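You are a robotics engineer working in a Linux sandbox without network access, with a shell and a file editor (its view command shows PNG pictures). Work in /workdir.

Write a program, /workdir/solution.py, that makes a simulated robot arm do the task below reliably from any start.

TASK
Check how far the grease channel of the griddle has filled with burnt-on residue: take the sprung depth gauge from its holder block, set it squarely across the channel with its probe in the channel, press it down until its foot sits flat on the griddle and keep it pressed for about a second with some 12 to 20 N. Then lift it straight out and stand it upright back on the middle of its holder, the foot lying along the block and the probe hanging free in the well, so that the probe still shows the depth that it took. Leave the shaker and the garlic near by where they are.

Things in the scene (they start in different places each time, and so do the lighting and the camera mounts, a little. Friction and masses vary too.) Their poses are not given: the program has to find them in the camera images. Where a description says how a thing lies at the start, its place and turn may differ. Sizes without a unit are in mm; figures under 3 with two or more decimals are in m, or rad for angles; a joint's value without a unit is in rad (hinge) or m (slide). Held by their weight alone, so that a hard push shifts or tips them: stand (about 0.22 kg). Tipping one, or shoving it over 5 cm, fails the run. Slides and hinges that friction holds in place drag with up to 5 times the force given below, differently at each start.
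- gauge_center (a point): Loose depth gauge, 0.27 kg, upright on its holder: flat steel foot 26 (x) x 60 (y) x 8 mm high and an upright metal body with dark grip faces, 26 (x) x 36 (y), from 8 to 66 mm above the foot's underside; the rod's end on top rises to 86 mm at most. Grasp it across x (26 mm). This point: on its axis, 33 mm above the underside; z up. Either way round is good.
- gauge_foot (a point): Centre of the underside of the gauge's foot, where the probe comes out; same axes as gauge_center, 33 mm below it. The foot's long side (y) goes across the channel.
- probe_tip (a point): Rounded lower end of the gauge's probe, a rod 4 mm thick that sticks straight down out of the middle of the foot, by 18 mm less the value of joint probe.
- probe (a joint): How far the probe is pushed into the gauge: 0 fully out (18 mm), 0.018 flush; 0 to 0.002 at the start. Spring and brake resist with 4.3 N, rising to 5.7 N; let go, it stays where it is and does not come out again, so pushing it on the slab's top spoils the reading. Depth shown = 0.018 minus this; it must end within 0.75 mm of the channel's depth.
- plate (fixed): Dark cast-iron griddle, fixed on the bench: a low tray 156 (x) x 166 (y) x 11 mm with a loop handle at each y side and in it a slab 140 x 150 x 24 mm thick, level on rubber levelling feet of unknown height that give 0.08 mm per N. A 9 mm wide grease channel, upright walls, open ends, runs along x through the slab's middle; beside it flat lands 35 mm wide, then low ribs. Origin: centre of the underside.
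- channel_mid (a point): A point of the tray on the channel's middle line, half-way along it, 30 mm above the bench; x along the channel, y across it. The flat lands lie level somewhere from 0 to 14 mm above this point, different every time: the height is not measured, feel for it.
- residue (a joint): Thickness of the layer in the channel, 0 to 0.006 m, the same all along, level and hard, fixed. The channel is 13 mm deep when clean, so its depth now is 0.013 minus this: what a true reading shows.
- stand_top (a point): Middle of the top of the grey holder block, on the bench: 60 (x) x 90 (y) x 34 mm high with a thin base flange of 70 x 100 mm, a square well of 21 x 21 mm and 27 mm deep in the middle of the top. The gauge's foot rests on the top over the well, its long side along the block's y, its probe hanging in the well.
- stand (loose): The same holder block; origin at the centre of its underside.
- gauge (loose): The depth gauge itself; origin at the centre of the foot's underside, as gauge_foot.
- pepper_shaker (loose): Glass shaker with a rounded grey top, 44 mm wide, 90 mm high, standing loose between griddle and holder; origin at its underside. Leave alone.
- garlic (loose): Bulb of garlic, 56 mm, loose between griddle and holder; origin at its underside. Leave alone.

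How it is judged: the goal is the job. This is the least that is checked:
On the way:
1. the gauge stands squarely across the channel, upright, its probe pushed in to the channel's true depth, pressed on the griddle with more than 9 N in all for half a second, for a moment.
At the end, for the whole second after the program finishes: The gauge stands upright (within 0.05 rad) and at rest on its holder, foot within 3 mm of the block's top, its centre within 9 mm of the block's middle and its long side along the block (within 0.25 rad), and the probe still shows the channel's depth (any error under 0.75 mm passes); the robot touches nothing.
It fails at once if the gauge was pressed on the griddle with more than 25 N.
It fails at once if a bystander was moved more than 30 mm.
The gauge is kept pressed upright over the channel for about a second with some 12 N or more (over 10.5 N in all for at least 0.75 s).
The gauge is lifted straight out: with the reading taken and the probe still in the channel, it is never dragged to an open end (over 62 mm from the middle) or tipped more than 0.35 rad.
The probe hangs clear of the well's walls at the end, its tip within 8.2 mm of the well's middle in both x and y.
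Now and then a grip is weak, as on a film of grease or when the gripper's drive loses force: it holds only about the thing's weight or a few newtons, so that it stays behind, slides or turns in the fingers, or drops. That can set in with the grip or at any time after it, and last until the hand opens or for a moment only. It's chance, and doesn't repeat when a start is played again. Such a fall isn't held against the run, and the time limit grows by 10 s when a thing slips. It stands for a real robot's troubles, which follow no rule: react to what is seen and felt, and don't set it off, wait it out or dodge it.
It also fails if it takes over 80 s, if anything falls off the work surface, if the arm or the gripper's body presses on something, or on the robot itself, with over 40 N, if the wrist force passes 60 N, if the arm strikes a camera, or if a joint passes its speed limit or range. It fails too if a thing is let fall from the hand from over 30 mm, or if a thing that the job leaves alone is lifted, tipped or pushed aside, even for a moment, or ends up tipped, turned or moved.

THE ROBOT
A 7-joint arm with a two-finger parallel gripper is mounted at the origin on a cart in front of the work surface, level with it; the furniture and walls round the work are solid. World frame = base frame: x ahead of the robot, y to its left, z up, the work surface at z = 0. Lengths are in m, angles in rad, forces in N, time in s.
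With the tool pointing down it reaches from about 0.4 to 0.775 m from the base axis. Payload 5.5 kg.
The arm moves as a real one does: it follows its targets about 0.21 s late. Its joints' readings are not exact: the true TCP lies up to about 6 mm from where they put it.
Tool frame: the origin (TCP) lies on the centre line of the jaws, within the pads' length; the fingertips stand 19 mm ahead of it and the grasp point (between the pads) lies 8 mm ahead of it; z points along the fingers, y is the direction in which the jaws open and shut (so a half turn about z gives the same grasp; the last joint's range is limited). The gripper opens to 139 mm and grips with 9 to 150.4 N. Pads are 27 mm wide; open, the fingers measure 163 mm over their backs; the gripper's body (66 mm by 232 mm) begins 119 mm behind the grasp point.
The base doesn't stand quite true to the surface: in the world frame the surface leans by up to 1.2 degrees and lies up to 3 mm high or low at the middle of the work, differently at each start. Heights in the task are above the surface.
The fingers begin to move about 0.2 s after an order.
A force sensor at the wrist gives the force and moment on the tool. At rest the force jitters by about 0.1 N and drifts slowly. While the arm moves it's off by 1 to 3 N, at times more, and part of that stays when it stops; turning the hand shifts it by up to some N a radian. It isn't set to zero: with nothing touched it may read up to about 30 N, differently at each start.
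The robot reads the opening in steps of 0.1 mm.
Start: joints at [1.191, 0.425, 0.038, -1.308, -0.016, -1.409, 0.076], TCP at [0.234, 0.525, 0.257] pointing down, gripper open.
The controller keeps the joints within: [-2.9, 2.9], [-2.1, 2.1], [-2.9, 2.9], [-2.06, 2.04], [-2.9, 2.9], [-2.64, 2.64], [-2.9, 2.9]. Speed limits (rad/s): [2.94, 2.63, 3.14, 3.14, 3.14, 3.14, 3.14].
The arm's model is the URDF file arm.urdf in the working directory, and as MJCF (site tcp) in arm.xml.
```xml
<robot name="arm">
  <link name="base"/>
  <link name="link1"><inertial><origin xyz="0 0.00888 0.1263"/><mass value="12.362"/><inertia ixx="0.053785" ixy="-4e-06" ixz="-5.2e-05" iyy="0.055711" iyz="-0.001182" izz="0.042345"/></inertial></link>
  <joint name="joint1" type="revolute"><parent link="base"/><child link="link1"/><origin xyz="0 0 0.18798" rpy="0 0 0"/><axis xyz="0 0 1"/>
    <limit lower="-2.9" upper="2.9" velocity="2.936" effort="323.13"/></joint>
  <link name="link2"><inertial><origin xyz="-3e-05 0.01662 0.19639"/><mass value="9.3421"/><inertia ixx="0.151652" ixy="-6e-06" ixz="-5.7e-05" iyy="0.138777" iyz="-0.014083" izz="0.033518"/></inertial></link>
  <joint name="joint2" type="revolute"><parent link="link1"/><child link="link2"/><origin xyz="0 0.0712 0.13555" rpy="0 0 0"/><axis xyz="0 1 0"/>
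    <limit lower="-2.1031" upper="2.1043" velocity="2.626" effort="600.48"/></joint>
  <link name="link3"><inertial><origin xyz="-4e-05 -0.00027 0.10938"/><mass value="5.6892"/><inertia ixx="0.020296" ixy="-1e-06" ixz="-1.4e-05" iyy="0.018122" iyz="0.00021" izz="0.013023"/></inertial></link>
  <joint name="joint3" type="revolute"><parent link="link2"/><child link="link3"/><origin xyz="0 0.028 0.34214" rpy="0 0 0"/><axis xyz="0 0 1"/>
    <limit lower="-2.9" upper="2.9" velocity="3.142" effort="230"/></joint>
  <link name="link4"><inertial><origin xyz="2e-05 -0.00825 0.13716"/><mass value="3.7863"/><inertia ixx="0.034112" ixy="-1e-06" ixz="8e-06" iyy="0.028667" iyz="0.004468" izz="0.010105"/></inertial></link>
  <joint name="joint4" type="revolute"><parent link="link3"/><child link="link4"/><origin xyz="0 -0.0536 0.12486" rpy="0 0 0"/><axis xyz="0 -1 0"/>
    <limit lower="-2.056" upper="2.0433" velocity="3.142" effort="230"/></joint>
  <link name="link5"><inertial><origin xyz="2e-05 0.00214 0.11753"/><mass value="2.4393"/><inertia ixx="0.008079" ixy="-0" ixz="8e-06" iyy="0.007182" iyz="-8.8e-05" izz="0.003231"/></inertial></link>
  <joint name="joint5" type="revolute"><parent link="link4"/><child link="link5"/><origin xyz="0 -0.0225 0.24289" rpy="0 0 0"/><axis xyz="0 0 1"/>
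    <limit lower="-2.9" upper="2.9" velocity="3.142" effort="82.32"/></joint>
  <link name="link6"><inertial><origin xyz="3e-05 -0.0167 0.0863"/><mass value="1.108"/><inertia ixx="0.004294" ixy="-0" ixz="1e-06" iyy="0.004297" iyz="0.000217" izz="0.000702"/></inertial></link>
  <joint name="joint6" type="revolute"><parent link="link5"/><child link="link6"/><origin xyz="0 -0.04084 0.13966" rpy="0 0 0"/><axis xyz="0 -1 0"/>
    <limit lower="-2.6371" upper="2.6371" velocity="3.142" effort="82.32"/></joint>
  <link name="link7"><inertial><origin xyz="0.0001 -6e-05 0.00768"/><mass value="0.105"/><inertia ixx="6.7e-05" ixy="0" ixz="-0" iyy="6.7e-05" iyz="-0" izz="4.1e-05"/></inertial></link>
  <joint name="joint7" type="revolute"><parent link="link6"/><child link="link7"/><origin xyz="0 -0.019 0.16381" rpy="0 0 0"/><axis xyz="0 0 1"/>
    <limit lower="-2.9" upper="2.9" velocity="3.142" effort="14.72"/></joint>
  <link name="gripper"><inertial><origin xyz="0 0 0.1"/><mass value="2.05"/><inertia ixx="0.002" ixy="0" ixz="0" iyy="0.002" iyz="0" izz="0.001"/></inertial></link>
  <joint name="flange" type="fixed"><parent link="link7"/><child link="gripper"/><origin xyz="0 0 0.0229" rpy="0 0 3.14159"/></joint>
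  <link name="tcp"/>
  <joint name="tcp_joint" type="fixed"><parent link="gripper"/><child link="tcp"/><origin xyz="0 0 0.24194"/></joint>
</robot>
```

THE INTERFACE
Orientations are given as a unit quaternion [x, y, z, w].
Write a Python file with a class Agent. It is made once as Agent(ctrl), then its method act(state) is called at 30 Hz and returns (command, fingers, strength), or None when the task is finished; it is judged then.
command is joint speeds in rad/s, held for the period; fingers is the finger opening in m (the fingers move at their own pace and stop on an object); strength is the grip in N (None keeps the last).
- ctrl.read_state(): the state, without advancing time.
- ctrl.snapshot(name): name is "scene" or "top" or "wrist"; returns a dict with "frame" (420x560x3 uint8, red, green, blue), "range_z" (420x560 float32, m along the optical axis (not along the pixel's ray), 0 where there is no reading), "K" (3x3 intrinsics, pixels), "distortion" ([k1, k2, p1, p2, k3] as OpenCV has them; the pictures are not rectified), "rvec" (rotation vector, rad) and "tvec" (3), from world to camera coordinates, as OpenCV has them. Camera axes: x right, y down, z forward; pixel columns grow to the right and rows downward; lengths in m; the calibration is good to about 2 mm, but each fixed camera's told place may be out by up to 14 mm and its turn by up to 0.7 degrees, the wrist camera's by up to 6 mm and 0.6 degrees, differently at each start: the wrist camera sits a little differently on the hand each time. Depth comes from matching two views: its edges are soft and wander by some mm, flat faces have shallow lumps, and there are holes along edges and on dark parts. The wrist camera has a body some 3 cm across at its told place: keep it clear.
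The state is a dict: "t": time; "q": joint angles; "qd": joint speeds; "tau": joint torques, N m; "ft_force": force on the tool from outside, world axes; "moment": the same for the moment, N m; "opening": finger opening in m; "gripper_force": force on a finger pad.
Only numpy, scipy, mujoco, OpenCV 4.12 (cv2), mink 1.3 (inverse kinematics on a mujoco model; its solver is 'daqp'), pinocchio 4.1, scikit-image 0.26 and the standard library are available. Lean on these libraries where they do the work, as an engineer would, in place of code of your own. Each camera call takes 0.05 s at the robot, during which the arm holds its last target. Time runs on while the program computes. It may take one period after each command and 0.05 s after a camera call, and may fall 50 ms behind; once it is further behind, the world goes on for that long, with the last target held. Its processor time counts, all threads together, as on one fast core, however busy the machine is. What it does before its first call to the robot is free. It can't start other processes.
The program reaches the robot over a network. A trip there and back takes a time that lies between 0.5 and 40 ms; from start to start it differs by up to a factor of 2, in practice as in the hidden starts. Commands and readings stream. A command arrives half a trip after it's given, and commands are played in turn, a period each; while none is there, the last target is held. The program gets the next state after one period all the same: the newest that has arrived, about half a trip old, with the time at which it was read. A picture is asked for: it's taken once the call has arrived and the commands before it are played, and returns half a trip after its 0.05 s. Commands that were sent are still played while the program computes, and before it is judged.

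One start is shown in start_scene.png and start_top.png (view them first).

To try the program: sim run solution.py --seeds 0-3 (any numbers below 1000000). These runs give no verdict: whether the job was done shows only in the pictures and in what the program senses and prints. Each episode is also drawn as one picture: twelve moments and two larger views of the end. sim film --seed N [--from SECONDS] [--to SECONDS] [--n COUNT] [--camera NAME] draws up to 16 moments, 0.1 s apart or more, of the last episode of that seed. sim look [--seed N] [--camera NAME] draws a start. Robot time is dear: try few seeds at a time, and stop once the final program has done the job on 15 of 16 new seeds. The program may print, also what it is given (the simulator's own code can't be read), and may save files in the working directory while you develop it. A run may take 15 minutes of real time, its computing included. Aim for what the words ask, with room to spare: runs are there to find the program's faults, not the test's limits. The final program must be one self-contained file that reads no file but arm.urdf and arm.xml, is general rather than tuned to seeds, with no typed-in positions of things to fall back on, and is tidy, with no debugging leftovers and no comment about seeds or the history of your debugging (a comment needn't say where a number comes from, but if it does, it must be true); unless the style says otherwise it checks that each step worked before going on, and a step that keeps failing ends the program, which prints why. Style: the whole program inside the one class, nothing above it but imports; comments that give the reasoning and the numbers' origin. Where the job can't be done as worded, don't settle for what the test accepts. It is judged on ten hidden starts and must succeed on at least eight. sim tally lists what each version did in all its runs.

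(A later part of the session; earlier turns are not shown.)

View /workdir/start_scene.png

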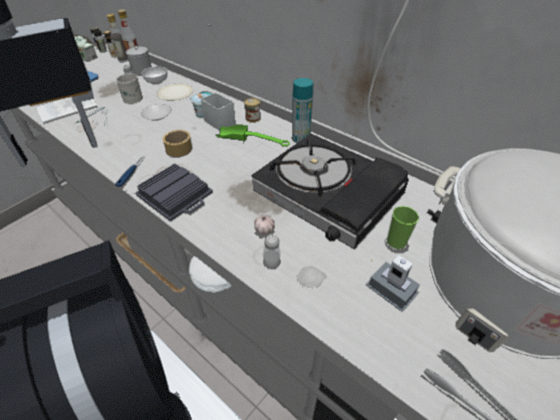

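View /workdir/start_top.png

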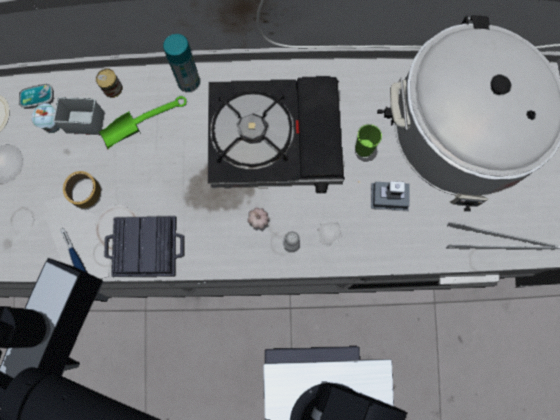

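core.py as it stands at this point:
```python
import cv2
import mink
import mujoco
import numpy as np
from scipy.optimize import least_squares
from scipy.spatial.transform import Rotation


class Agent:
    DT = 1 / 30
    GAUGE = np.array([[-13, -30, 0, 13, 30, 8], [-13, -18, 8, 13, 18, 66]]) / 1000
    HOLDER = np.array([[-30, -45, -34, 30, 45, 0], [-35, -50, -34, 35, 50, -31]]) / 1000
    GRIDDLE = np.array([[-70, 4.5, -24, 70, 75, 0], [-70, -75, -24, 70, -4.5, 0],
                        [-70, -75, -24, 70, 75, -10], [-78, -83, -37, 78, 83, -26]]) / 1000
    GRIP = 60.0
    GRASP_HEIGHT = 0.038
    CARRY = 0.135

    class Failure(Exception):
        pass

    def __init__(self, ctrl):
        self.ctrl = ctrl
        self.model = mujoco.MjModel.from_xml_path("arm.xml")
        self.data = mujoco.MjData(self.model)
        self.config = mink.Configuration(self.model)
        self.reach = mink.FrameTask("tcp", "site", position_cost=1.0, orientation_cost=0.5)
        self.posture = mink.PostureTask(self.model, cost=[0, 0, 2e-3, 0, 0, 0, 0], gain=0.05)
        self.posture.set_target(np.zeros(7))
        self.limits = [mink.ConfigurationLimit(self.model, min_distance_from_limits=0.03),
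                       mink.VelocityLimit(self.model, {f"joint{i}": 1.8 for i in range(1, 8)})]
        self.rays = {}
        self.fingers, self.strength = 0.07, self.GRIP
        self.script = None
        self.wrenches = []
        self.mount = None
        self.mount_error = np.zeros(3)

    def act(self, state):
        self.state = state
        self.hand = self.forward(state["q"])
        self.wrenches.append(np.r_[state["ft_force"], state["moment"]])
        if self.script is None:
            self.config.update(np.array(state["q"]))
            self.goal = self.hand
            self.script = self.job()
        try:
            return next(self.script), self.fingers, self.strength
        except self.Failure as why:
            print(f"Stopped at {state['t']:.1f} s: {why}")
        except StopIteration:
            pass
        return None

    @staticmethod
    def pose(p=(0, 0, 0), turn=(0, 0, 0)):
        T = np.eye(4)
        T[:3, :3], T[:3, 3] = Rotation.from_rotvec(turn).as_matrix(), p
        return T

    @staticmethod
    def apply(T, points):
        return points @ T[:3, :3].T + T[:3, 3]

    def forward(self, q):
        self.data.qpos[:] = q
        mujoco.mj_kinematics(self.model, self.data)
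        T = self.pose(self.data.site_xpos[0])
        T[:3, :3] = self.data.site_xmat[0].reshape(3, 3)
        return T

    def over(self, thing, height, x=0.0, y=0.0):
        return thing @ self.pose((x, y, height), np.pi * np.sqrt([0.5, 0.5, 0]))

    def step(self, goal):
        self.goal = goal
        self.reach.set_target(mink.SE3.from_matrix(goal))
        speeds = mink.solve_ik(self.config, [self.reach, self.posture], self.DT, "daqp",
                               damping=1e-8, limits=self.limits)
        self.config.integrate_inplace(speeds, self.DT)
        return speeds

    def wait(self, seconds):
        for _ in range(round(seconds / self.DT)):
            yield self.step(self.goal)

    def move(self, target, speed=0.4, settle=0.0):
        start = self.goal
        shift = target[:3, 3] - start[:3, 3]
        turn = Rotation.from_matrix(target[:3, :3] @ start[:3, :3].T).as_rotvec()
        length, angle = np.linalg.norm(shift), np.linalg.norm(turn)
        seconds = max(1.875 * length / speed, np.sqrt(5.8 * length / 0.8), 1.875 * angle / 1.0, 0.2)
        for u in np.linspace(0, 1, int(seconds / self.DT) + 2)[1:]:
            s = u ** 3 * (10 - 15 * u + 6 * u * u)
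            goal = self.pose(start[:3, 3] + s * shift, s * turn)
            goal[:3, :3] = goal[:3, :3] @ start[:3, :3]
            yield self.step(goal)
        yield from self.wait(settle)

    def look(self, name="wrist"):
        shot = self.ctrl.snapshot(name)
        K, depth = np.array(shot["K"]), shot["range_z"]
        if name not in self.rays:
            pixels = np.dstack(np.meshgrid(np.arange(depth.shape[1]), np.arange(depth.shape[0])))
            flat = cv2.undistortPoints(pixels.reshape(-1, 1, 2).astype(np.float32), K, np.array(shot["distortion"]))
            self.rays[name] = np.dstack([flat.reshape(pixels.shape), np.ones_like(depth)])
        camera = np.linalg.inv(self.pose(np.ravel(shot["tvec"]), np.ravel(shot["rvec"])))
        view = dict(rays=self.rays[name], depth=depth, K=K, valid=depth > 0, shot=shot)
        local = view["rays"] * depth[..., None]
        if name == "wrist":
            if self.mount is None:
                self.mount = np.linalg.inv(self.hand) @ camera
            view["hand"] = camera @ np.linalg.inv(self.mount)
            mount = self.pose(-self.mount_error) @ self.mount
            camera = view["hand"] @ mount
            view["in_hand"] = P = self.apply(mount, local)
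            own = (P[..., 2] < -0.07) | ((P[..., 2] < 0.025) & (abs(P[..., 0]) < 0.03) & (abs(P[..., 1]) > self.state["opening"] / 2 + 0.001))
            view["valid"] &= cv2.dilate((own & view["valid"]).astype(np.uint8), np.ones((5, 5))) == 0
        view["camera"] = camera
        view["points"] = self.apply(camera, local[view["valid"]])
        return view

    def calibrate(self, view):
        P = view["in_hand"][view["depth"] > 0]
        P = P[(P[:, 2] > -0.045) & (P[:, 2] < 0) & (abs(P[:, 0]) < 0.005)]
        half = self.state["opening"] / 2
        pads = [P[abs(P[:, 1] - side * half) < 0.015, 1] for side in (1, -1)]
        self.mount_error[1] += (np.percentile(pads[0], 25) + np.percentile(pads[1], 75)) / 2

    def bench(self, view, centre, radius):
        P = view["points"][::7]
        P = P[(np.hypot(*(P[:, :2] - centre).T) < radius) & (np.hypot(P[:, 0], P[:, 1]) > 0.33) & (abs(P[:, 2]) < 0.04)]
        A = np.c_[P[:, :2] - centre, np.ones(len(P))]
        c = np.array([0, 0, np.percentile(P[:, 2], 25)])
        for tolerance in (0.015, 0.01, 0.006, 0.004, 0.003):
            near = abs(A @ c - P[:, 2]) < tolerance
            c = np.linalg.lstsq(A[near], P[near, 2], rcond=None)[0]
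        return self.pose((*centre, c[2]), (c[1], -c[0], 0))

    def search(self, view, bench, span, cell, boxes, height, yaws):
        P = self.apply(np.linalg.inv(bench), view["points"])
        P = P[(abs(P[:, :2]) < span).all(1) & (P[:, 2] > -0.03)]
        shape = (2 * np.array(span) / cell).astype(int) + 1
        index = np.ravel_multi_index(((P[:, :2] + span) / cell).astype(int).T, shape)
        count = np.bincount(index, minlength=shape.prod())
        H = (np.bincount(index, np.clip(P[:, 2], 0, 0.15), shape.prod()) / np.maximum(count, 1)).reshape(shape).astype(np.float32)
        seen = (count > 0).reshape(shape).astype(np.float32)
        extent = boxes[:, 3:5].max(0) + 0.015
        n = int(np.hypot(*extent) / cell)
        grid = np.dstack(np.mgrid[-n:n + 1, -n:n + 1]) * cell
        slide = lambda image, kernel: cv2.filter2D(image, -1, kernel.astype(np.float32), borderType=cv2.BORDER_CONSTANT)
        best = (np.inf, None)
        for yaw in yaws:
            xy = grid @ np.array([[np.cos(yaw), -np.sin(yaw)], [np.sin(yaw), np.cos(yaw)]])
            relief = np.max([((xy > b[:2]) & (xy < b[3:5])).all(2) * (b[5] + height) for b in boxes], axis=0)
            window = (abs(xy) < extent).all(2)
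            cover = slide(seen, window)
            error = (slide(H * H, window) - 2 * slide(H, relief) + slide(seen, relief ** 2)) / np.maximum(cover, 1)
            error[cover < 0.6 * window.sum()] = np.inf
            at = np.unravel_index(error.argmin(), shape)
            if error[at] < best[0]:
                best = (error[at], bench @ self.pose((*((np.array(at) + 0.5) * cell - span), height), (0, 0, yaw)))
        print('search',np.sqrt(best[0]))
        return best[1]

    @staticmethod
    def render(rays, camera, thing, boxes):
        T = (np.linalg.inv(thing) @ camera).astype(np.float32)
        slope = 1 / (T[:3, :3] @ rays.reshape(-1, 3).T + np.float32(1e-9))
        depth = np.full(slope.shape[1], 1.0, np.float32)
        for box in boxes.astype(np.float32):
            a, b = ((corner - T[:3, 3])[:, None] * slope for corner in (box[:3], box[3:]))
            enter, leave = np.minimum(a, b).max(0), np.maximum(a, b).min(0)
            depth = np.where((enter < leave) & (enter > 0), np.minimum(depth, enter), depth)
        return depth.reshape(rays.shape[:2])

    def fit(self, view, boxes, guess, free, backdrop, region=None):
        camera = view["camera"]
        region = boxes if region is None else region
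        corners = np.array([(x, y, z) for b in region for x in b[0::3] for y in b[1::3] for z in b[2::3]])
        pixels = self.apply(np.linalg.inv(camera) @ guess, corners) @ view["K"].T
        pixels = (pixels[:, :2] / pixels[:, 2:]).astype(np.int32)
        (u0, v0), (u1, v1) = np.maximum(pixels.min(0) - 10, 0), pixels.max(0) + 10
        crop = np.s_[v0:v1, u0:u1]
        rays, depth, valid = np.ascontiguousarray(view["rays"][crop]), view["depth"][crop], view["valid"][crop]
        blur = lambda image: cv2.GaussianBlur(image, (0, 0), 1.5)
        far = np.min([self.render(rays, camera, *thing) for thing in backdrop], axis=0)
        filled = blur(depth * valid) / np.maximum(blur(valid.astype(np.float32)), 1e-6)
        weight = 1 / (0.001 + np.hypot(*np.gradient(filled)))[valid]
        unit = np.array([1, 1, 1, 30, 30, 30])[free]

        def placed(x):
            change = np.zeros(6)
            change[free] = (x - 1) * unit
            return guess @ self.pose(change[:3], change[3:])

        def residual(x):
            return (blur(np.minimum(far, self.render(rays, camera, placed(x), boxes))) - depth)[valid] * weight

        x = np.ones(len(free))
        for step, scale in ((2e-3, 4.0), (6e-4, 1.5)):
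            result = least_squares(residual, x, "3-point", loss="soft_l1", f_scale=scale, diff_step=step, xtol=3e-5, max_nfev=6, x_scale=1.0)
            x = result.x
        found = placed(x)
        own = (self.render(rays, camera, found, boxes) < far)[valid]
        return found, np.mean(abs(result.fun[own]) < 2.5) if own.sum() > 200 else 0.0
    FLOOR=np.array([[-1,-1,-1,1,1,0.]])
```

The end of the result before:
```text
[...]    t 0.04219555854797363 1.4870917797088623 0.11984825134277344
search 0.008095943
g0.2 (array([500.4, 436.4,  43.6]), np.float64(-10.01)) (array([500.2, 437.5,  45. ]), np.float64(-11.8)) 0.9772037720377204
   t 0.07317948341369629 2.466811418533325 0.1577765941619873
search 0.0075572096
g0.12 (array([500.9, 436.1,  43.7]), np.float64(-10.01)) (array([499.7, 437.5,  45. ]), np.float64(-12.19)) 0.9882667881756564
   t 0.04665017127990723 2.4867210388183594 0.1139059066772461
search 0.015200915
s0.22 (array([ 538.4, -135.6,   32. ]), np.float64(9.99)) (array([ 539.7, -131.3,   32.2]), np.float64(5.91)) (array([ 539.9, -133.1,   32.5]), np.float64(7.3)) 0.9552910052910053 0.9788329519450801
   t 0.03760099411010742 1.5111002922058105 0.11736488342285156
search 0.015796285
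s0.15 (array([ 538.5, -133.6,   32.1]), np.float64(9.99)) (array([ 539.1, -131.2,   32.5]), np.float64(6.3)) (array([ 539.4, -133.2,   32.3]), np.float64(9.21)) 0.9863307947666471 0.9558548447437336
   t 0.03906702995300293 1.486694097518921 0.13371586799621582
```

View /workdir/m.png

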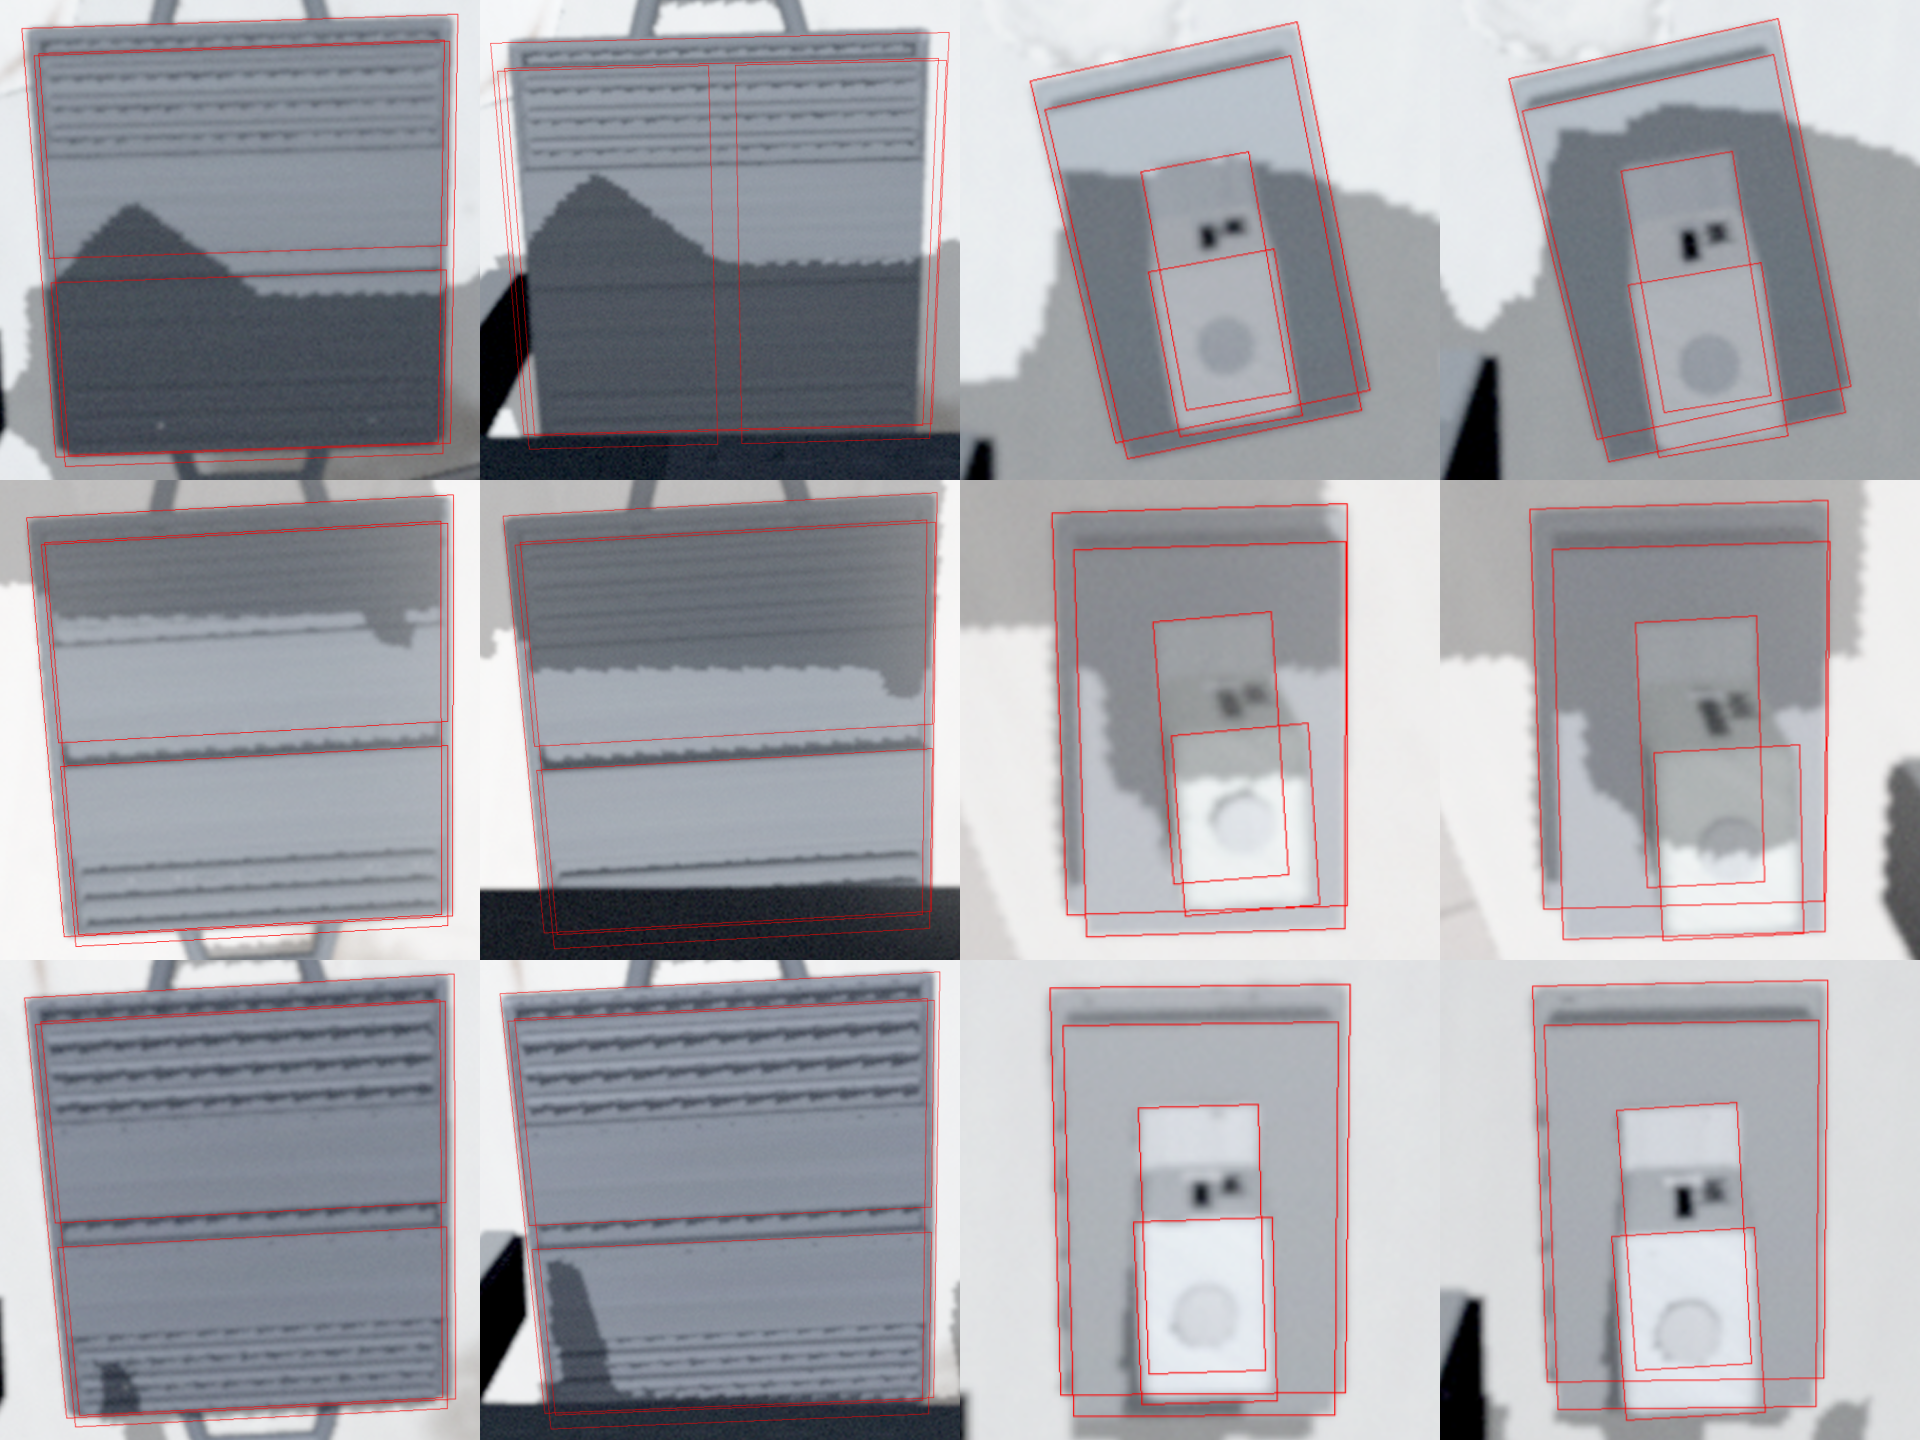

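```bash
cd /workdir; python - <<'E'
s=open('core.py').read()
s=s.replace("grid = np.dstack(np.mgrid[-n:n + 1, -n:n + 1]) * cell","u, v = (np.mgrid[-n:n + 1, -n:n + 1] * cell).astype(np.float32)")
s=s.replace("""            xy = grid @ np.array([[np.cos(yaw), -np.sin(yaw)], [np.sin(yaw), np.cos(yaw)]])
            relief = np.max([((xy > b[:2]) & (xy < b[3:5])).all(2) * (b[5] + height) for b in boxes], axis=0)
            window = (abs(xy) < extent).all(2)
""","""            x, y = u * np.cos(yaw) + v * np.sin(yaw), v * np.cos(yaw) - u * np.sin(yaw)
            relief = np.max([((x > b[0]) & (y > b[1]) & (x < b[3]) & (y < b[4])) * (b[5] + height) for b in boxes], axis=0)
            window = (abs(x) < extent[0]) & (abs(y) < extent[1])
""")
open('core.py','w').write(s)
E
cat > job1.py <<'E'
    STRIP=np.array([[-.075,-.025,0,.075,.025,0]])
    def wrench(self,n=6): return np.mean(self.wrenches[-n:],axis=0)
    def place(self,thing,h): return thing@self.pose((0,0,h))@np.linalg.inv(self.held)
    def inhand(self,tag,back):
        v=self.look(); g,q=self.fit(v,self.GAUGE,v['hand']@self.held,[1,2,3],back)
        d=np.linalg.inv(v['hand']@self.held)@g
        print(f"{self.state['t']:.1f}",tag,(d[:3,3]*1e3).round(2),np.degrees(d[2,1]).round(2),round(q,2),self.state['opening'],round(self.state['gripper_force'],1),self.wrench().round(2))
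        return v,g
    def job(self):
        inv=np.linalg.inv
        v=self.look('top'); b=self.bench(v,(.58,.1),.5)
        both=np.r_[self.HOLDER,self.GAUGE]
        gr=self.search(v,b,(.26,.6),.005,self.GRIDDLE,.037,np.radians(np.arange(-45,45,10)))
        ho=self.search(v,b,(.26,.6),.005,both,.034,np.radians(np.arange(-90,90,15)))
        yield from self.move(self.over(gr,.15),settle=.4)
        v=self.look(); self.calibrate(v); print(self.mount_error); v=self.look()
        gb=self.bench(v,gr[:2,3],.2); yaw=np.arctan2(gr[1,0],gr[0,0]); res=[]
        for y in (yaw,yaw-np.sign(yaw+1e-9)*np.pi/2):
            g=self.search(v,gb,(.14,.14),.003,self.GRIDDLE,.037,y+np.radians([-5,0,5]))
            res.append(self.fit(v,self.GRIDDLE,g,[0,1,2,5],[(gb,self.FLOOR)],self.STRIP))
        gr,q=max(res,key=lambda r:r[1]); print('griddle',[r[1] for r in res])
        yield from self.move(self.over(ho,.13),speed=.5,settle=.4)
        v=self.look(); hb=self.bench(v,ho[:2,3],.2); yaw=np.arctan2(ho[1,0],ho[0,0])
        g=self.search(v,hb,(.1,.1),.003,both,.034,yaw+np.radians(np.arange(-20,21,5)))
        ho,q=self.fit(v,self.HOLDER,g,[0,1,2,5],[(hb,self.FLOOR),(g,self.GAUGE)])
        hback=[(hb,self.FLOOR),(ho,self.HOLDER)]
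        g,q2=self.fit(v,self.GAUGE,ho,[0,1,2,5],hback); print('holder',q,q2)
        yield from self.move(self.over(g,.11),settle=.1)
        yield from self.move(self.over(g,self.GRASP_HEIGHT),speed=.15,settle=.4)
        v=self.look(); g2,q2=self.fit(v,self.GAUGE,g,[0,1,2,5],hback); print('close',(inv(g)@g2)[:3,3]*1e3,q2,self.wrench())
        self.fingers=0.0
        yield from self.wait(1.0)
        self.held=inv(self.hand)@g2; self.held[1,3]=0; self.held[:3,:3]=self.over(np.eye(4),0)[:3,:3].T
        v,g=self.inhand('grasp',hback)
        yield from self.move(self.goal@self.pose((0,0,-.03)),speed=.08,settle=.4)
        v,g=self.inhand('lift',hback)
        yield from self.move(self.place(ho,.1),settle=0)
        yield from self.move(self.place(gr,.1),speed=.4,settle=0)
        yield from self.move(self.place(gr,.028),speed=.2,settle=.5)
        gback=[(gb,self.FLOOR),(gr,self.GRIDDLE)]
        v,g=self.inhand('above',gback)
        g2,q=self.fit(v,self.GRIDDLE,gr,[0,1,2,5],[(gb,self.FLOOR),(g,self.GAUGE)],self.STRIP); print('again',(inv(gr)@g2)[:3,3]*1e3,q); gr=g2
        yield from self.move(self.place(gr,.021),settle=.6)
        zero=self.wrench(10); h=.021; held=0
        while held<60 and h>-.006:
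            w=self.wrench(2)-zero; f=w[:3]@gr[:3,2]
            rate=.004 if h>.002 and f<8 else np.clip((16-f)*1e-4,-.003,.0013)
            h-=rate*self.DT; held+=f>13
            if len(self.wrenches)%6==0: print(f"   {self.state['t']:.1f} {h*1e3:.2f} {(inv(gr)@self.hand@self.held)[2,3]*1e3:.2f}",(w[:3]@gr[:3,:3]).round(2),(w[3:]@gr[:3,:3]).round(3))
            yield self.step(self.place(gr,h))
        self.inhand('pressed',gback)
        yield from self.move(self.place(gr,.03),speed=.05,settle=.3)
        self.inhand('out',gback)
        yield from self.move(self.place(gr,.1))
        yield from self.move(self.place(ho,.1))
        yield from self.move(self.place(ho,.025),speed=.2,settle=.5)
        v,g=self.inhand('back',hback)
        h2,q=self.fit(v,self.HOLDER,ho,[0,1,2,5],[(hb,self.FLOOR),(g,self.GAUGE)]); print('again',(inv(ho)@h2)[:3,3]*1e3,q)
        yield from self.move(self.place(ho,.004),speed=.03,settle=.4)
        zero=self.wrench(6); h=.004
        while (self.wrench(2)-zero)[2]<2 and h>-.004:
            h-=.002*self.DT; yield self.step(self.place(ho,h))
        yield from self.wait(.3); print('down',h,self.wrench()-zero)
        self.fingers=.06
        yield from self.wait(.7)
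        yield from self.move(self.goal@self.pose((0,0,-.09)),speed=.15,settle=.4)
        v=self.look(); g,q=self.fit(v,self.GAUGE,ho,[0,1,2,5],hback); print('end',(inv(ho)@g)[:3,3]*1e3,q)
E
cat > wrap.py <<'E'


import pickle as _pk
_Base = Agent
class Agent(_Base):
    def __init__(s, c):
        super().__init__(c); s._log=[]; s._views=[]
    def look(s,*a,**k):
        v=super().look(*a,**k); s._views.append(dict(t=s.state['t'],st=s.state,shot=v['shot'],camera=v['camera'],K=v['K'],hand=v.get('hand'),fits=[],held=getattr(s,'held',None))); return v
    def fit(s,view,boxes,*a,**k):
        r=super().fit(view,boxes,*a,**k); s._views[-1]['fits'].append((r[0],boxes,r[1])); return r
    def act(s,st):
        try: r=super().act(st)
        except Exception:
            import traceback; print(traceback.format_exc()); r=None
        s._log.append((st,s.goal,s.hand,s.fingers))
        if r is None or st['t']>78 and not getattr(s,'_saved',0):
            s._saved=1; n='r_%.4f'%s._log[0][0]['ft_force'][0]; print('log',n)
            _pk.dump((s._log,s._views),open('d/'+n+'.pkl','wb'))
        return r
E
cat core.py job1.py wrap.py > dev.py; sim run dev.py --seeds 0-2
```

```text
seed 0: ran (40.08 s, 0.54 s of it while the program computed)
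  peaks (forces smoothed over 0.04 s; joint_speed as a share of its limit): {'wrist_N': 12.43, 'joint_speed': 0.4}
  printed:
    search 0.006615206
    search 0.0107769035
    [0.         0.00154253 0.        ]
    search 0.008761357
    search 0.00999135
    griddle [np.float64(0.9890405691213229), np.float64(0.7154981876049863)]
    search 0.015506634
    holder 0.9956 0.9620758483033932
    close [ 0.22668493  0.2460363  -0.24583535] 0.9334116725421073 [-3.58049084  4.19173376 -7.9943937   0.09930219  0.03562197 -0.04181958]
    8.3 grasp [ 0.   -0.71  0.52] -0.7 0.91 0.025792 60.0 [-3.15  3.78 -6.06 -0.04  0.02 -0.04]
    9.5 lift [ 0.   -0.87  0.9 ] -1.04 0.91 0.025792 60.0 [ -3.29   4.26 -11.01   0.1    0.02  -0.04]
    13.9 above [ 0.   -1.04  0.82] -1.24 0.9 0.025792 60.0 [  0.92   5.07 -11.02   0.07  -0.13  -0.05]
    again [ 1.03607732 -0.1993112  -0.09740754] 0.9755399667712756
       14.9 20.33 20.98 [ 0.15 -0.03  0.05] [ 0.001  0.009 -0.004]
       15.1 19.53 20.74 [-0.21  0.11  0.21] [0.01  0.004 0.001]
       15.3 18.73 20.36 [-0.14  0.08  0.15] [-0.003  0.006  0.002]
       15.5 17.93 19.71 [-0.26 -0.15  0.19] [0.    0.004 0.   ]
       15.7 17.13 18.47 [ 0.5   0.27 -0.04] [ 0.011 -0.012 -0.011]
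       15.9 16.33 17.64 [ 0.08  0.46 -0.12] [ 0.028  0.009 -0.008]
       16.1 15.53 16.83 [0.06 0.51 0.08] [ 0.013  0.009 -0.013]
       16.3 14.73 16.03 [-0.1   0.16  0.27] [ 0.013  0.017 -0.013]
       16.5 13.93 15.23 [-0.    0.37  0.17] [-0.    -0.008 -0.01 ]
       16.7 13.13 14.43 [-0.3   0.56 -0.07] [ 0.004  0.011 -0.015]
       16.9 12.33 13.63 [0.42 0.12 0.03] [ 0.007 -0.004 -0.012]
       17.1 11.53 12.83 [0.11 0.18 0.69] [0.002 0.01  0.004]
       17.3 10.73 12.03 [-0.03 -0.03  0.04] [ 0.003 -0.005 -0.004]
       17.5 9.93 11.23 [-0.01 -0.23 -0.26] [-0.024  0.007 -0.009]
       17.7 9.13 10.43 [-0.45 -0.07 -0.37] [-0.004  0.012  0.001]
       17.9 8.33 9.63 [-0.21  0.51  0.06] [ 0.012 -0.001 -0.004]
       18.1 7.53 9.03 [-0.54 -0.08  3.78] [-0.097  0.166 -0.012]
       18.3 6.73 8.26 [-0.19 -0.58  4.92] [-0.205  0.164  0.006]
       18.5 5.93 7.30 [ 0.34 -0.95  5.18] [-0.297 -0.04   0.003]
       18.7 5.13 6.48 [-0.01 -0.32  4.93] [-0.162 -0.038 -0.011]
       18.9 4.33 5.67 [ 0.61 -0.29  5.04] [-0.126 -0.084 -0.003]
       19.1 3.53 4.86 [ 0.83 -0.62  5.1 ] [-0.126 -0.195 -0.009]
       19.3 2.73 4.06 [ 0.67 -0.2   4.86] [-0.099 -0.22  -0.012]
       19.5 1.93 3.25 [ 1.03 -0.19  5.13] [-0.076 -0.238 -0.013]
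       19.7 1.72 2.46 [0.93 0.2  5.45] [-0.037 -0.268 -0.016]
       19.9 1.51 2.07 [0.94 0.2  5.53] [-0.021 -0.277 -0.021]
       20.1 1.30 1.85 [0.9  0.23 5.52] [-0.057 -0.249 -0.013]
       20.3 1.09 1.63 [0.95 0.18 5.45] [-0.056 -0.257 -0.003]
       20.5 0.88 1.41 [ 0.97 -0.01  5.41] [-0.063 -0.247 -0.006]
       20.7 0.67 1.20 [1.08 0.17 5.39] [-0.058 -0.256  0.002]
       20.9 0.46 0.99 [ 0.89 -0.01  5.36] [-0.063 -0.237 -0.007]
       21.1 0.24 0.77 [0.92 0.1  5.5 ] [-0.058 -0.22  -0.007]
       21.3 0.04 0.56 [0.86 0.24 5.44] [-0.052 -0.207  0.002]
       21.5 -0.17 0.36 [0.58 0.42 5.5 ] [-0.035 -0.197  0.003]
       21.7 -0.38 0.14 [0.86 0.22 5.54] [-0.074 -0.253 -0.017]
       21.9 -0.60 -0.07 [0.86 0.26 5.52] [-0.075 -0.251 -0.015]
       22.1 -0.80 -0.27 [0.82 0.19 5.61] [-0.083 -0.243 -0.01 ]
       22.3 -1.00 -0.43 [0.72 0.03 6.56] [-0.155 -0.222 -0.019]
       22.5 -1.17 -0.56 [ 0.53 -0.15  7.95] [-0.238 -0.184 -0.014]
       22.7 -1.32 -0.67 [ 0.35 -0.53  9.22] [-0.304 -0.146 -0.009]
       22.9 -1.44 -0.75 [ 0.32 -0.39 10.24] [-0.343 -0.084 -0.013]
       23.1 -1.55 -0.82 [ 0.12 -0.84 11.03] [-0.412 -0.056 -0.02 ]
       23.3 -1.64 -0.88 [-0.11 -0.8  11.56] [-0.439 -0.012 -0.011]
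       23.5 -1.72 -0.93 [-0.16 -0.79 12.22] [-0.463  0.01  -0.014]
       23.7 -1.79 -0.98 [-0.37 -1.22 12.68] [-0.502  0.053 -0.019]
       23.9 -1.86 -1.01 [-0.34 -1.23 12.95] [-0.517  0.095 -0.007]
       24.1 -1.91 -1.05 [-0.39 -1.28 13.32] [-0.537  0.117 -0.004]
       24.3 -1.96 -1.07 [-0.43 -1.38 13.78] [-0.545  0.148 -0.002]
       24.5 -2.00 -1.10 [-0.51 -1.4  14.08] [-0.549  0.165 -0.004]
       24.7 -2.03 -1.12 [-0.82 -1.4  14.36] [-0.567  0.195 -0.01 ]
       24.9 -2.06 -1.14 [-0.78 -1.37 14.55] [-0.58   0.193 -0.019]
       25.1 -2.09 -1.16 [-0.82 -1.48 14.7 ] [-0.589  0.211 -0.015]
       25.3 -2.11 -1.16 [-0.86 -1.45 15.02] [-0.602  0.234  0.   ]
       25.5 -2.14 -1.18 [-0.8  -1.42 14.98] [-0.604  0.245 -0.007]
       25.7 -2.15 -1.19 [-0.96 -1.57 15.34] [-0.617  0.248 -0.014]
       25.9 -2.17 -1.20 [-0.93 -1.57 15.39] [-0.615  0.262 -0.01 ]
    26.0 pressed [ 0.   -1.15  0.49] -1.16 0.91 0.025792 60.0 [-0.41  3.47  4.29 -0.46  0.27 -0.05]
    27.6 out [-0.   -0.95  0.82] -1.1 0.92 0.025792 60.0 [  1.09   5.39 -10.83   0.08  -0.13  -0.05]
    32.0 back [-0.   -1.27  0.95] -1.19 0.91 0.025792 60.0 [ -3.72   3.99 -10.74   0.09   0.03  -0.04]
    again [ 0.9209634  -0.2502409   0.09315245] 0.9520076481835564
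    down -0.0007333333333333348 [-2.06072654  0.10838522  9.86356546  0.13245169  0.51713367  0.01223953]
    end [-0.52695342 -0.85670223 -0.00862222] 0.9602728731942215
    log r_2.6826
seed 1: ran (34.58 s, 0.61 s of it while the program computed)
  peaks (forces smoothed over 0.04 s; joint_speed as a share of its limit): {'wrist_N': 16.37, 'joint_speed': 0.44}
  printed:
    search 0.0063990387
    search 0.012249909
    [ 0.         -0.00435041  0.        ]
    search 0.008226657
    search 0.009885651
    griddle [np.float64(0.9770929635336415), np.float64(0.7406168710516536)]
    search 0.012956582
    holder 0.9805668016194332 0.9624739402362752
    close [-0.59912632 -0.9256498  -0.05274649] 0.9405250205086136 [ 1.33667327 -4.23504617 -2.05792127 -0.06894488 -0.03348888 -0.05217311]
    8.3 grasp [ 0.   -0.02  0.23] -0.47 0.91 0.025792 60.0 [ 1.44 -3.77 -0.13  0.06 -0.01 -0.06]
    9.5 lift [-0.   -0.08  0.33] -0.59 0.91 0.025792 60.0 [ 1.26 -3.96 -5.83 -0.07 -0.03 -0.05]
    14.6 above [-0.   -0.33  0.23] -0.47 0.91 0.025792 60.0 [ 2.74 -1.27 -5.71 -0.07 -0.05 -0.05]
    again [-1.5146901  -0.20489414 -0.24098397] 0.9911007025761124
       15.6 20.60 21.20 [ 0.03 -0.   -0.1 ] [-0.002  0.005  0.001]
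       15.8 19.80 21.07 [ 0.08  0.2  -0.1 ] [-0.001 -0.002  0.009]
       16.0 19.00 20.44 [-0.3   0.2   0.22] [ 0.     0.005 -0.009]
       16.2 18.20 19.45 [-0.38  0.06  0.24] [ 0.003 -0.004  0.005]
       16.4 17.40 18.66 [-0.2   0.04  0.32] [ 0.008 -0.003  0.001]
       16.6 16.60 17.86 [-0.32  0.21  0.13] [ 0.005  0.012 -0.001]
       16.8 15.80 17.06 [-0.25  0.14  0.45] [ 0.006 -0.004  0.002]
       17.0 15.00 16.26 [-0.15 -0.01  0.44] [-0.008 -0.001  0.009]
       17.2 14.20 15.47 [-0.22  0.29  0.35] [-0.001  0.013 -0.003]
       17.4 13.40 14.66 [-0.08  0.01 -0.15] [ 0.002 -0.002  0.006]
       17.6 12.60 13.86 [0.09 0.19 0.16] [-0.     0.003  0.001]
       17.8 11.80 13.06 [-0.02  0.42  0.12] [ 0.011 -0.002  0.011]
       18.0 11.00 12.27 [0.18 0.58 0.22] [0.009 0.003 0.005]
       18.2 10.20 11.46 [-0.07  0.2   0.34] [0.004 0.004 0.002]
       18.4 9.40 10.67 [ 0.27 -0.16  0.24] [ 0.014 -0.023  0.009]
       18.6 8.60 10.08 [-1.09 -0.4   4.99] [-0.14   0.259 -0.003]
       18.8 7.80 9.30 [-0.59 -0.5   5.03] [-0.115  0.2    0.009]
       19.0 7.00 8.33 [-0.34 -0.61  5.17] [-0.086  0.121 -0.008]
       19.2 6.20 7.51 [-0.39 -0.73  5.13] [-0.079  0.06  -0.002]
       19.4 5.40 6.70 [ 0.05 -0.57  5.14] [-0.083  0.041  0.009]
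       19.6 4.60 5.88 [ 0.1  -0.63  5.08] [-0.081  0.012  0.003]
       19.8 3.80 5.10 [-0.34 -0.44  5.86] [-0.061  0.037  0.002]
       20.0 3.58 4.76 [-1.87 -0.13 12.57] [0.196 0.578 0.04 ]
       20.2 3.54 4.66 [-2.83 -0.16 15.08] [0.261 0.852 0.045]
       20.4 3.53 4.64 [-2.94 -0.24 15.52] [0.265 0.901 0.044]
       20.6 3.53 4.62 [-3.04 -0.27 15.66] [0.274 0.922 0.041]
       20.8 3.52 4.63 [-2.99 -0.29 15.94] [0.279 0.933 0.046]
       21.0 3.52 4.63 [-2.94 -0.26 15.87] [0.265 0.942 0.041]
       21.2 3.52 4.63 [-3.04 -0.17 16.  ] [0.272 0.957 0.046]
       21.4 3.51 4.63 [-2.95 -0.21 15.94] [0.279 0.935 0.041]
       21.6 3.51 4.63 [-3.18 -0.28 15.94] [0.276 0.942 0.054]
       21.8 3.51 4.62 [-3.06 -0.27 16.02] [0.28  0.933 0.042]
       22.0 3.51 4.62 [-3.03 -0.18 15.86] [0.278 0.937 0.034]
    22.0 pressed [-0.   -0.7  -4.14] -2.2 0.91 0.025792 60.0 [ 3.700e-01 -2.580e+00  1.036e+01 -2.000e-02  9.200e-01 -1.000e-02]
    23.4 out [ 0.   -1.02 -4.03] -2.39 0.91 0.025792 60.0 [ 3.26 -1.39 -5.5  -0.06 -0.05 -0.05]
    28.4 back [ 0.   -1.29 -3.54] -3.43 0.91 0.025792 60.0 [ 1.63 -4.56 -5.63 -0.07 -0.02 -0.06]
    again [-0.05142702 -0.55038597 -0.12020598] 0.9684819469379613
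    down 0.003466666666666667 [-1.37708621  0.73833896  6.34766603  0.32367563  0.44107868  0.04364617]
    end [ 0.58818239  0.59295847 -0.182907  ] 0.964542000844238
    log r_0.6506
seed 2: ran (39.9 s, 0.62 s of it while the program computed)
  peaks (forces smoothed over 0.04 s; joint_speed as a share of its limit): {'wrist_N': 12.6, 'joint_speed': 0.35}
  printed:
    search 0.0060013286
    search 0.010465531
    [0.         0.00112647 0.        ]
    search 0.007941441
    search 0.009369401
    griddle [np.float64(0.9721654749744637), np.float64(0.7367046090688562)]
    search 0.015234342
    holder 0.971030042918455 0.9606741573033708
    close [-0.37811838 -0.47037273 -0.2067118 ] 0.9419976405819898 [-0.10855338 -0.7855226  -6.8040787  -0.05147641  0.1184508  -0.0184233 ]
    8.3 grasp [-0.   -0.43  0.65] -0.32 0.93 0.025792 59.9 [-0.54 -0.56 -5.27 -0.01  0.25 -0.  ]
    9.5 lift [ 0.   -0.67  0.81] -1.01 0.92 0.025792 59.9 [ 0.11 -0.71 -9.65 -0.06  0.14 -0.01]
    14.2 above [ 0.   -0.98  1.  ] -1.24 0.94 0.025792 59.9 [ 0.09 -1.3  -9.61 -0.02  0.13 -0.02]
    again [0.25268993 0.03237791 0.28549686] 0.9919620021921812
       15.1 20.73 20.81 [-0.11  0.14  0.08] [ 0.006  0.005 -0.001]
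       15.3 19.93 20.72 [-0.02  0.13  0.26] [-0.005 -0.011  0.003]
       15.5 19.13 20.45 [-0.17  0.27  0.42] [-0.002 -0.012 -0.003]
       15.7 18.33 19.73 [0.16 0.13 0.51] [-0.01  -0.006 -0.008]
       15.9 17.53 18.57 [0.11 0.58 0.41] [-0.006 -0.016  0.021]
       16.1 16.73 17.77 [-0.28  0.12  0.58] [-0.007 -0.009  0.003]
       16.3 15.93 16.97 [0.35 0.02 0.55] [-0.002  0.007  0.002]
       16.5 15.13 16.16 [ 0.46 -0.15  0.28] [-0.004 -0.007 -0.007]
       16.7 14.33 15.34 [ 0.19 -0.15  0.23] [ 0.005 -0.01   0.   ]
       16.9 13.53 14.55 [ 0.29 -0.32  0.53] [-0.008 -0.014 -0.001]
       17.1 12.73 13.74 [ 0.11  0.08 -0.06] [-0.001 -0.003 -0.006]
       17.3 11.93 12.94 [0.11 0.14 0.1 ] [-0.01  -0.004 -0.006]
       17.5 11.13 12.14 [ 0.34  0.01 -0.19] [-0.003  0.002 -0.002]
       17.7 10.33 11.34 [ 0.43 -0.39 -0.11] [ 0.003 -0.012 -0.015]
       17.9 9.53 10.55 [ 0.07 -0.16  0.24] [ 0.001  0.002 -0.004]
       18.1 8.73 9.74 [0.24 0.18 0.32] [ 0.006 -0.014 -0.015]
       18.3 7.93 8.95 [0.49 0.36 0.49] [-0.004 -0.004 -0.01 ]
       18.5 7.13 8.16 [0.1  0.33 0.56] [-0.009  0.004 -0.005]
       18.7 6.33 7.55 [-0.27 -0.16  4.47] [-0.151  0.17  -0.007]
       18.9 5.53 6.72 [-0.35 -0.17  4.82] [-0.172  0.196  0.002]
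       19.1 4.73 5.80 [-0.39 -0.27  4.91] [-0.12   0.173 -0.011]
       19.3 3.93 4.98 [-0.33 -0.17  5.07] [-0.085  0.172 -0.003]
       19.5 3.13 4.17 [-0.27  0.01  4.86] [-0.073  0.183  0.001]
       19.7 2.33 3.37 [-0.57 -0.32  5.18] [-0.054  0.193 -0.008]
       19.9 1.82 2.57 [-0.46  0.05  4.88] [-0.037  0.202 -0.004]
       20.1 1.60 1.95 [-0.42  0.03  4.92] [-0.022  0.196 -0.003]
       20.3 1.38 1.71 [-0.5  -0.27  4.99] [-0.023  0.211  0.   ]
       20.5 1.16 1.47 [-0.49 -0.1   4.85] [-0.021  0.201 -0.008]
       20.7 0.94 1.24 [-0.45 -0.05  5.03] [-0.012  0.206 -0.003]
       20.9 0.72 1.02 [-0.06 -0.58  5.03] [-0.132  0.035  0.003]
       21.1 0.50 0.80 [ 0.14 -0.26  5.03] [-0.16   0.002  0.014]
       21.3 0.28 0.58 [ 0.14 -0.35  5.14] [-0.164 -0.025 -0.006]
       21.5 0.07 0.36 [ 0.29 -0.33  5.16] [-0.16  -0.03   0.002]
       21.7 -0.15 0.14 [ 0.31 -0.48  5.39] [-0.164 -0.023  0.   ]
       21.9 -0.36 -0.08 [ 0.42 -0.8   5.38] [-0.155 -0.022 -0.005]
       22.1 -0.58 -0.29 [ 0.4  -0.73  5.37] [-0.166 -0.013 -0.017]
       22.3 -0.78 -0.46 [ 0.42 -0.72  6.43] [-0.213  0.039 -0.   ]
       22.5 -0.95 -0.60 [-0.03 -1.32  8.01] [-0.302  0.135 -0.004]
       22.7 -1.10 -0.71 [-0.31 -1.53  9.37] [-0.369  0.193 -0.004]
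       22.9 -1.22 -0.79 [-0.51 -1.67 10.25] [-0.433  0.253 -0.008]
       23.1 -1.32 -0.86 [-0.66 -1.91 11.25] [-0.478  0.295 -0.009]
       23.3 -1.41 -0.93 [-0.72 -1.87 12.03] [-0.525  0.326  0.001]
       23.5 -1.48 -0.97 [-0.99 -2.03 12.66] [-0.553  0.368 -0.009]
       23.7 -1.54 -1.01 [-1.16 -2.07 13.08] [-0.582  0.413 -0.005]
       23.9 -1.59 -1.05 [-1.18 -2.32 13.64] [-0.606  0.429 -0.011]
       24.1 -1.64 -1.07 [-1.17 -2.07 14.08] [-0.622  0.453  0.002]
       24.3 -1.67 -1.11 [-1.26 -2.33 14.26] [-0.626  0.463 -0.007]
       24.5 -1.70 -1.13 [-1.24 -2.29 14.58] [-0.645  0.485 -0.005]
       24.7 -1.73 -1.14 [-1.41 -2.4  14.89] [-0.654  0.502 -0.01 ]
       24.9 -1.75 -1.15 [-1.34 -2.33 14.94] [-0.67   0.503 -0.007]
       25.1 -1.77 -1.17 [-1.3  -2.31 15.07] [-0.674  0.522 -0.012]
       25.3 -1.79 -1.18 [-1.3  -2.51 15.07] [-0.684  0.533 -0.01 ]
       25.5 -1.80 -1.18 [-1.47 -2.47 15.41] [-0.696  0.517 -0.   ]
    25.7 pressed [-0.   -0.87  0.8 ] -0.99 0.93 0.025792 59.9 [-2.27 -3.82  5.6  -0.58  0.79 -0.01]
    27.3 out [ 0.   -0.27  0.6 ] -0.22 0.92 0.025792 59.9 [-0.1  -1.46 -9.88 -0.01  0.13 -0.02]
    32.0 back [ 0.   -0.82  0.75] -1.36 0.92 0.025792 59.9 [-0.18 -0.46 -9.7  -0.06  0.12 -0.01]
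    again [-0.05965124 -0.66237793  0.33738893] 0.9826307572209212
    down -0.00026666666666666787 [-1.83440778  1.60756016 10.57126499  0.48252608  0.73773795  0.01525142]
    end [-0.02399456  0.12326812  0.34138411] 0.9636
    log r_-0.2030
seed 0 drawn, picture: /workdir/pics/film_9_0.png
seed 1 drawn, picture: /workdir/pics/film_9_1.png
seed 2 drawn, picture: /workdir/pics/film_9_2.png
3 run
```

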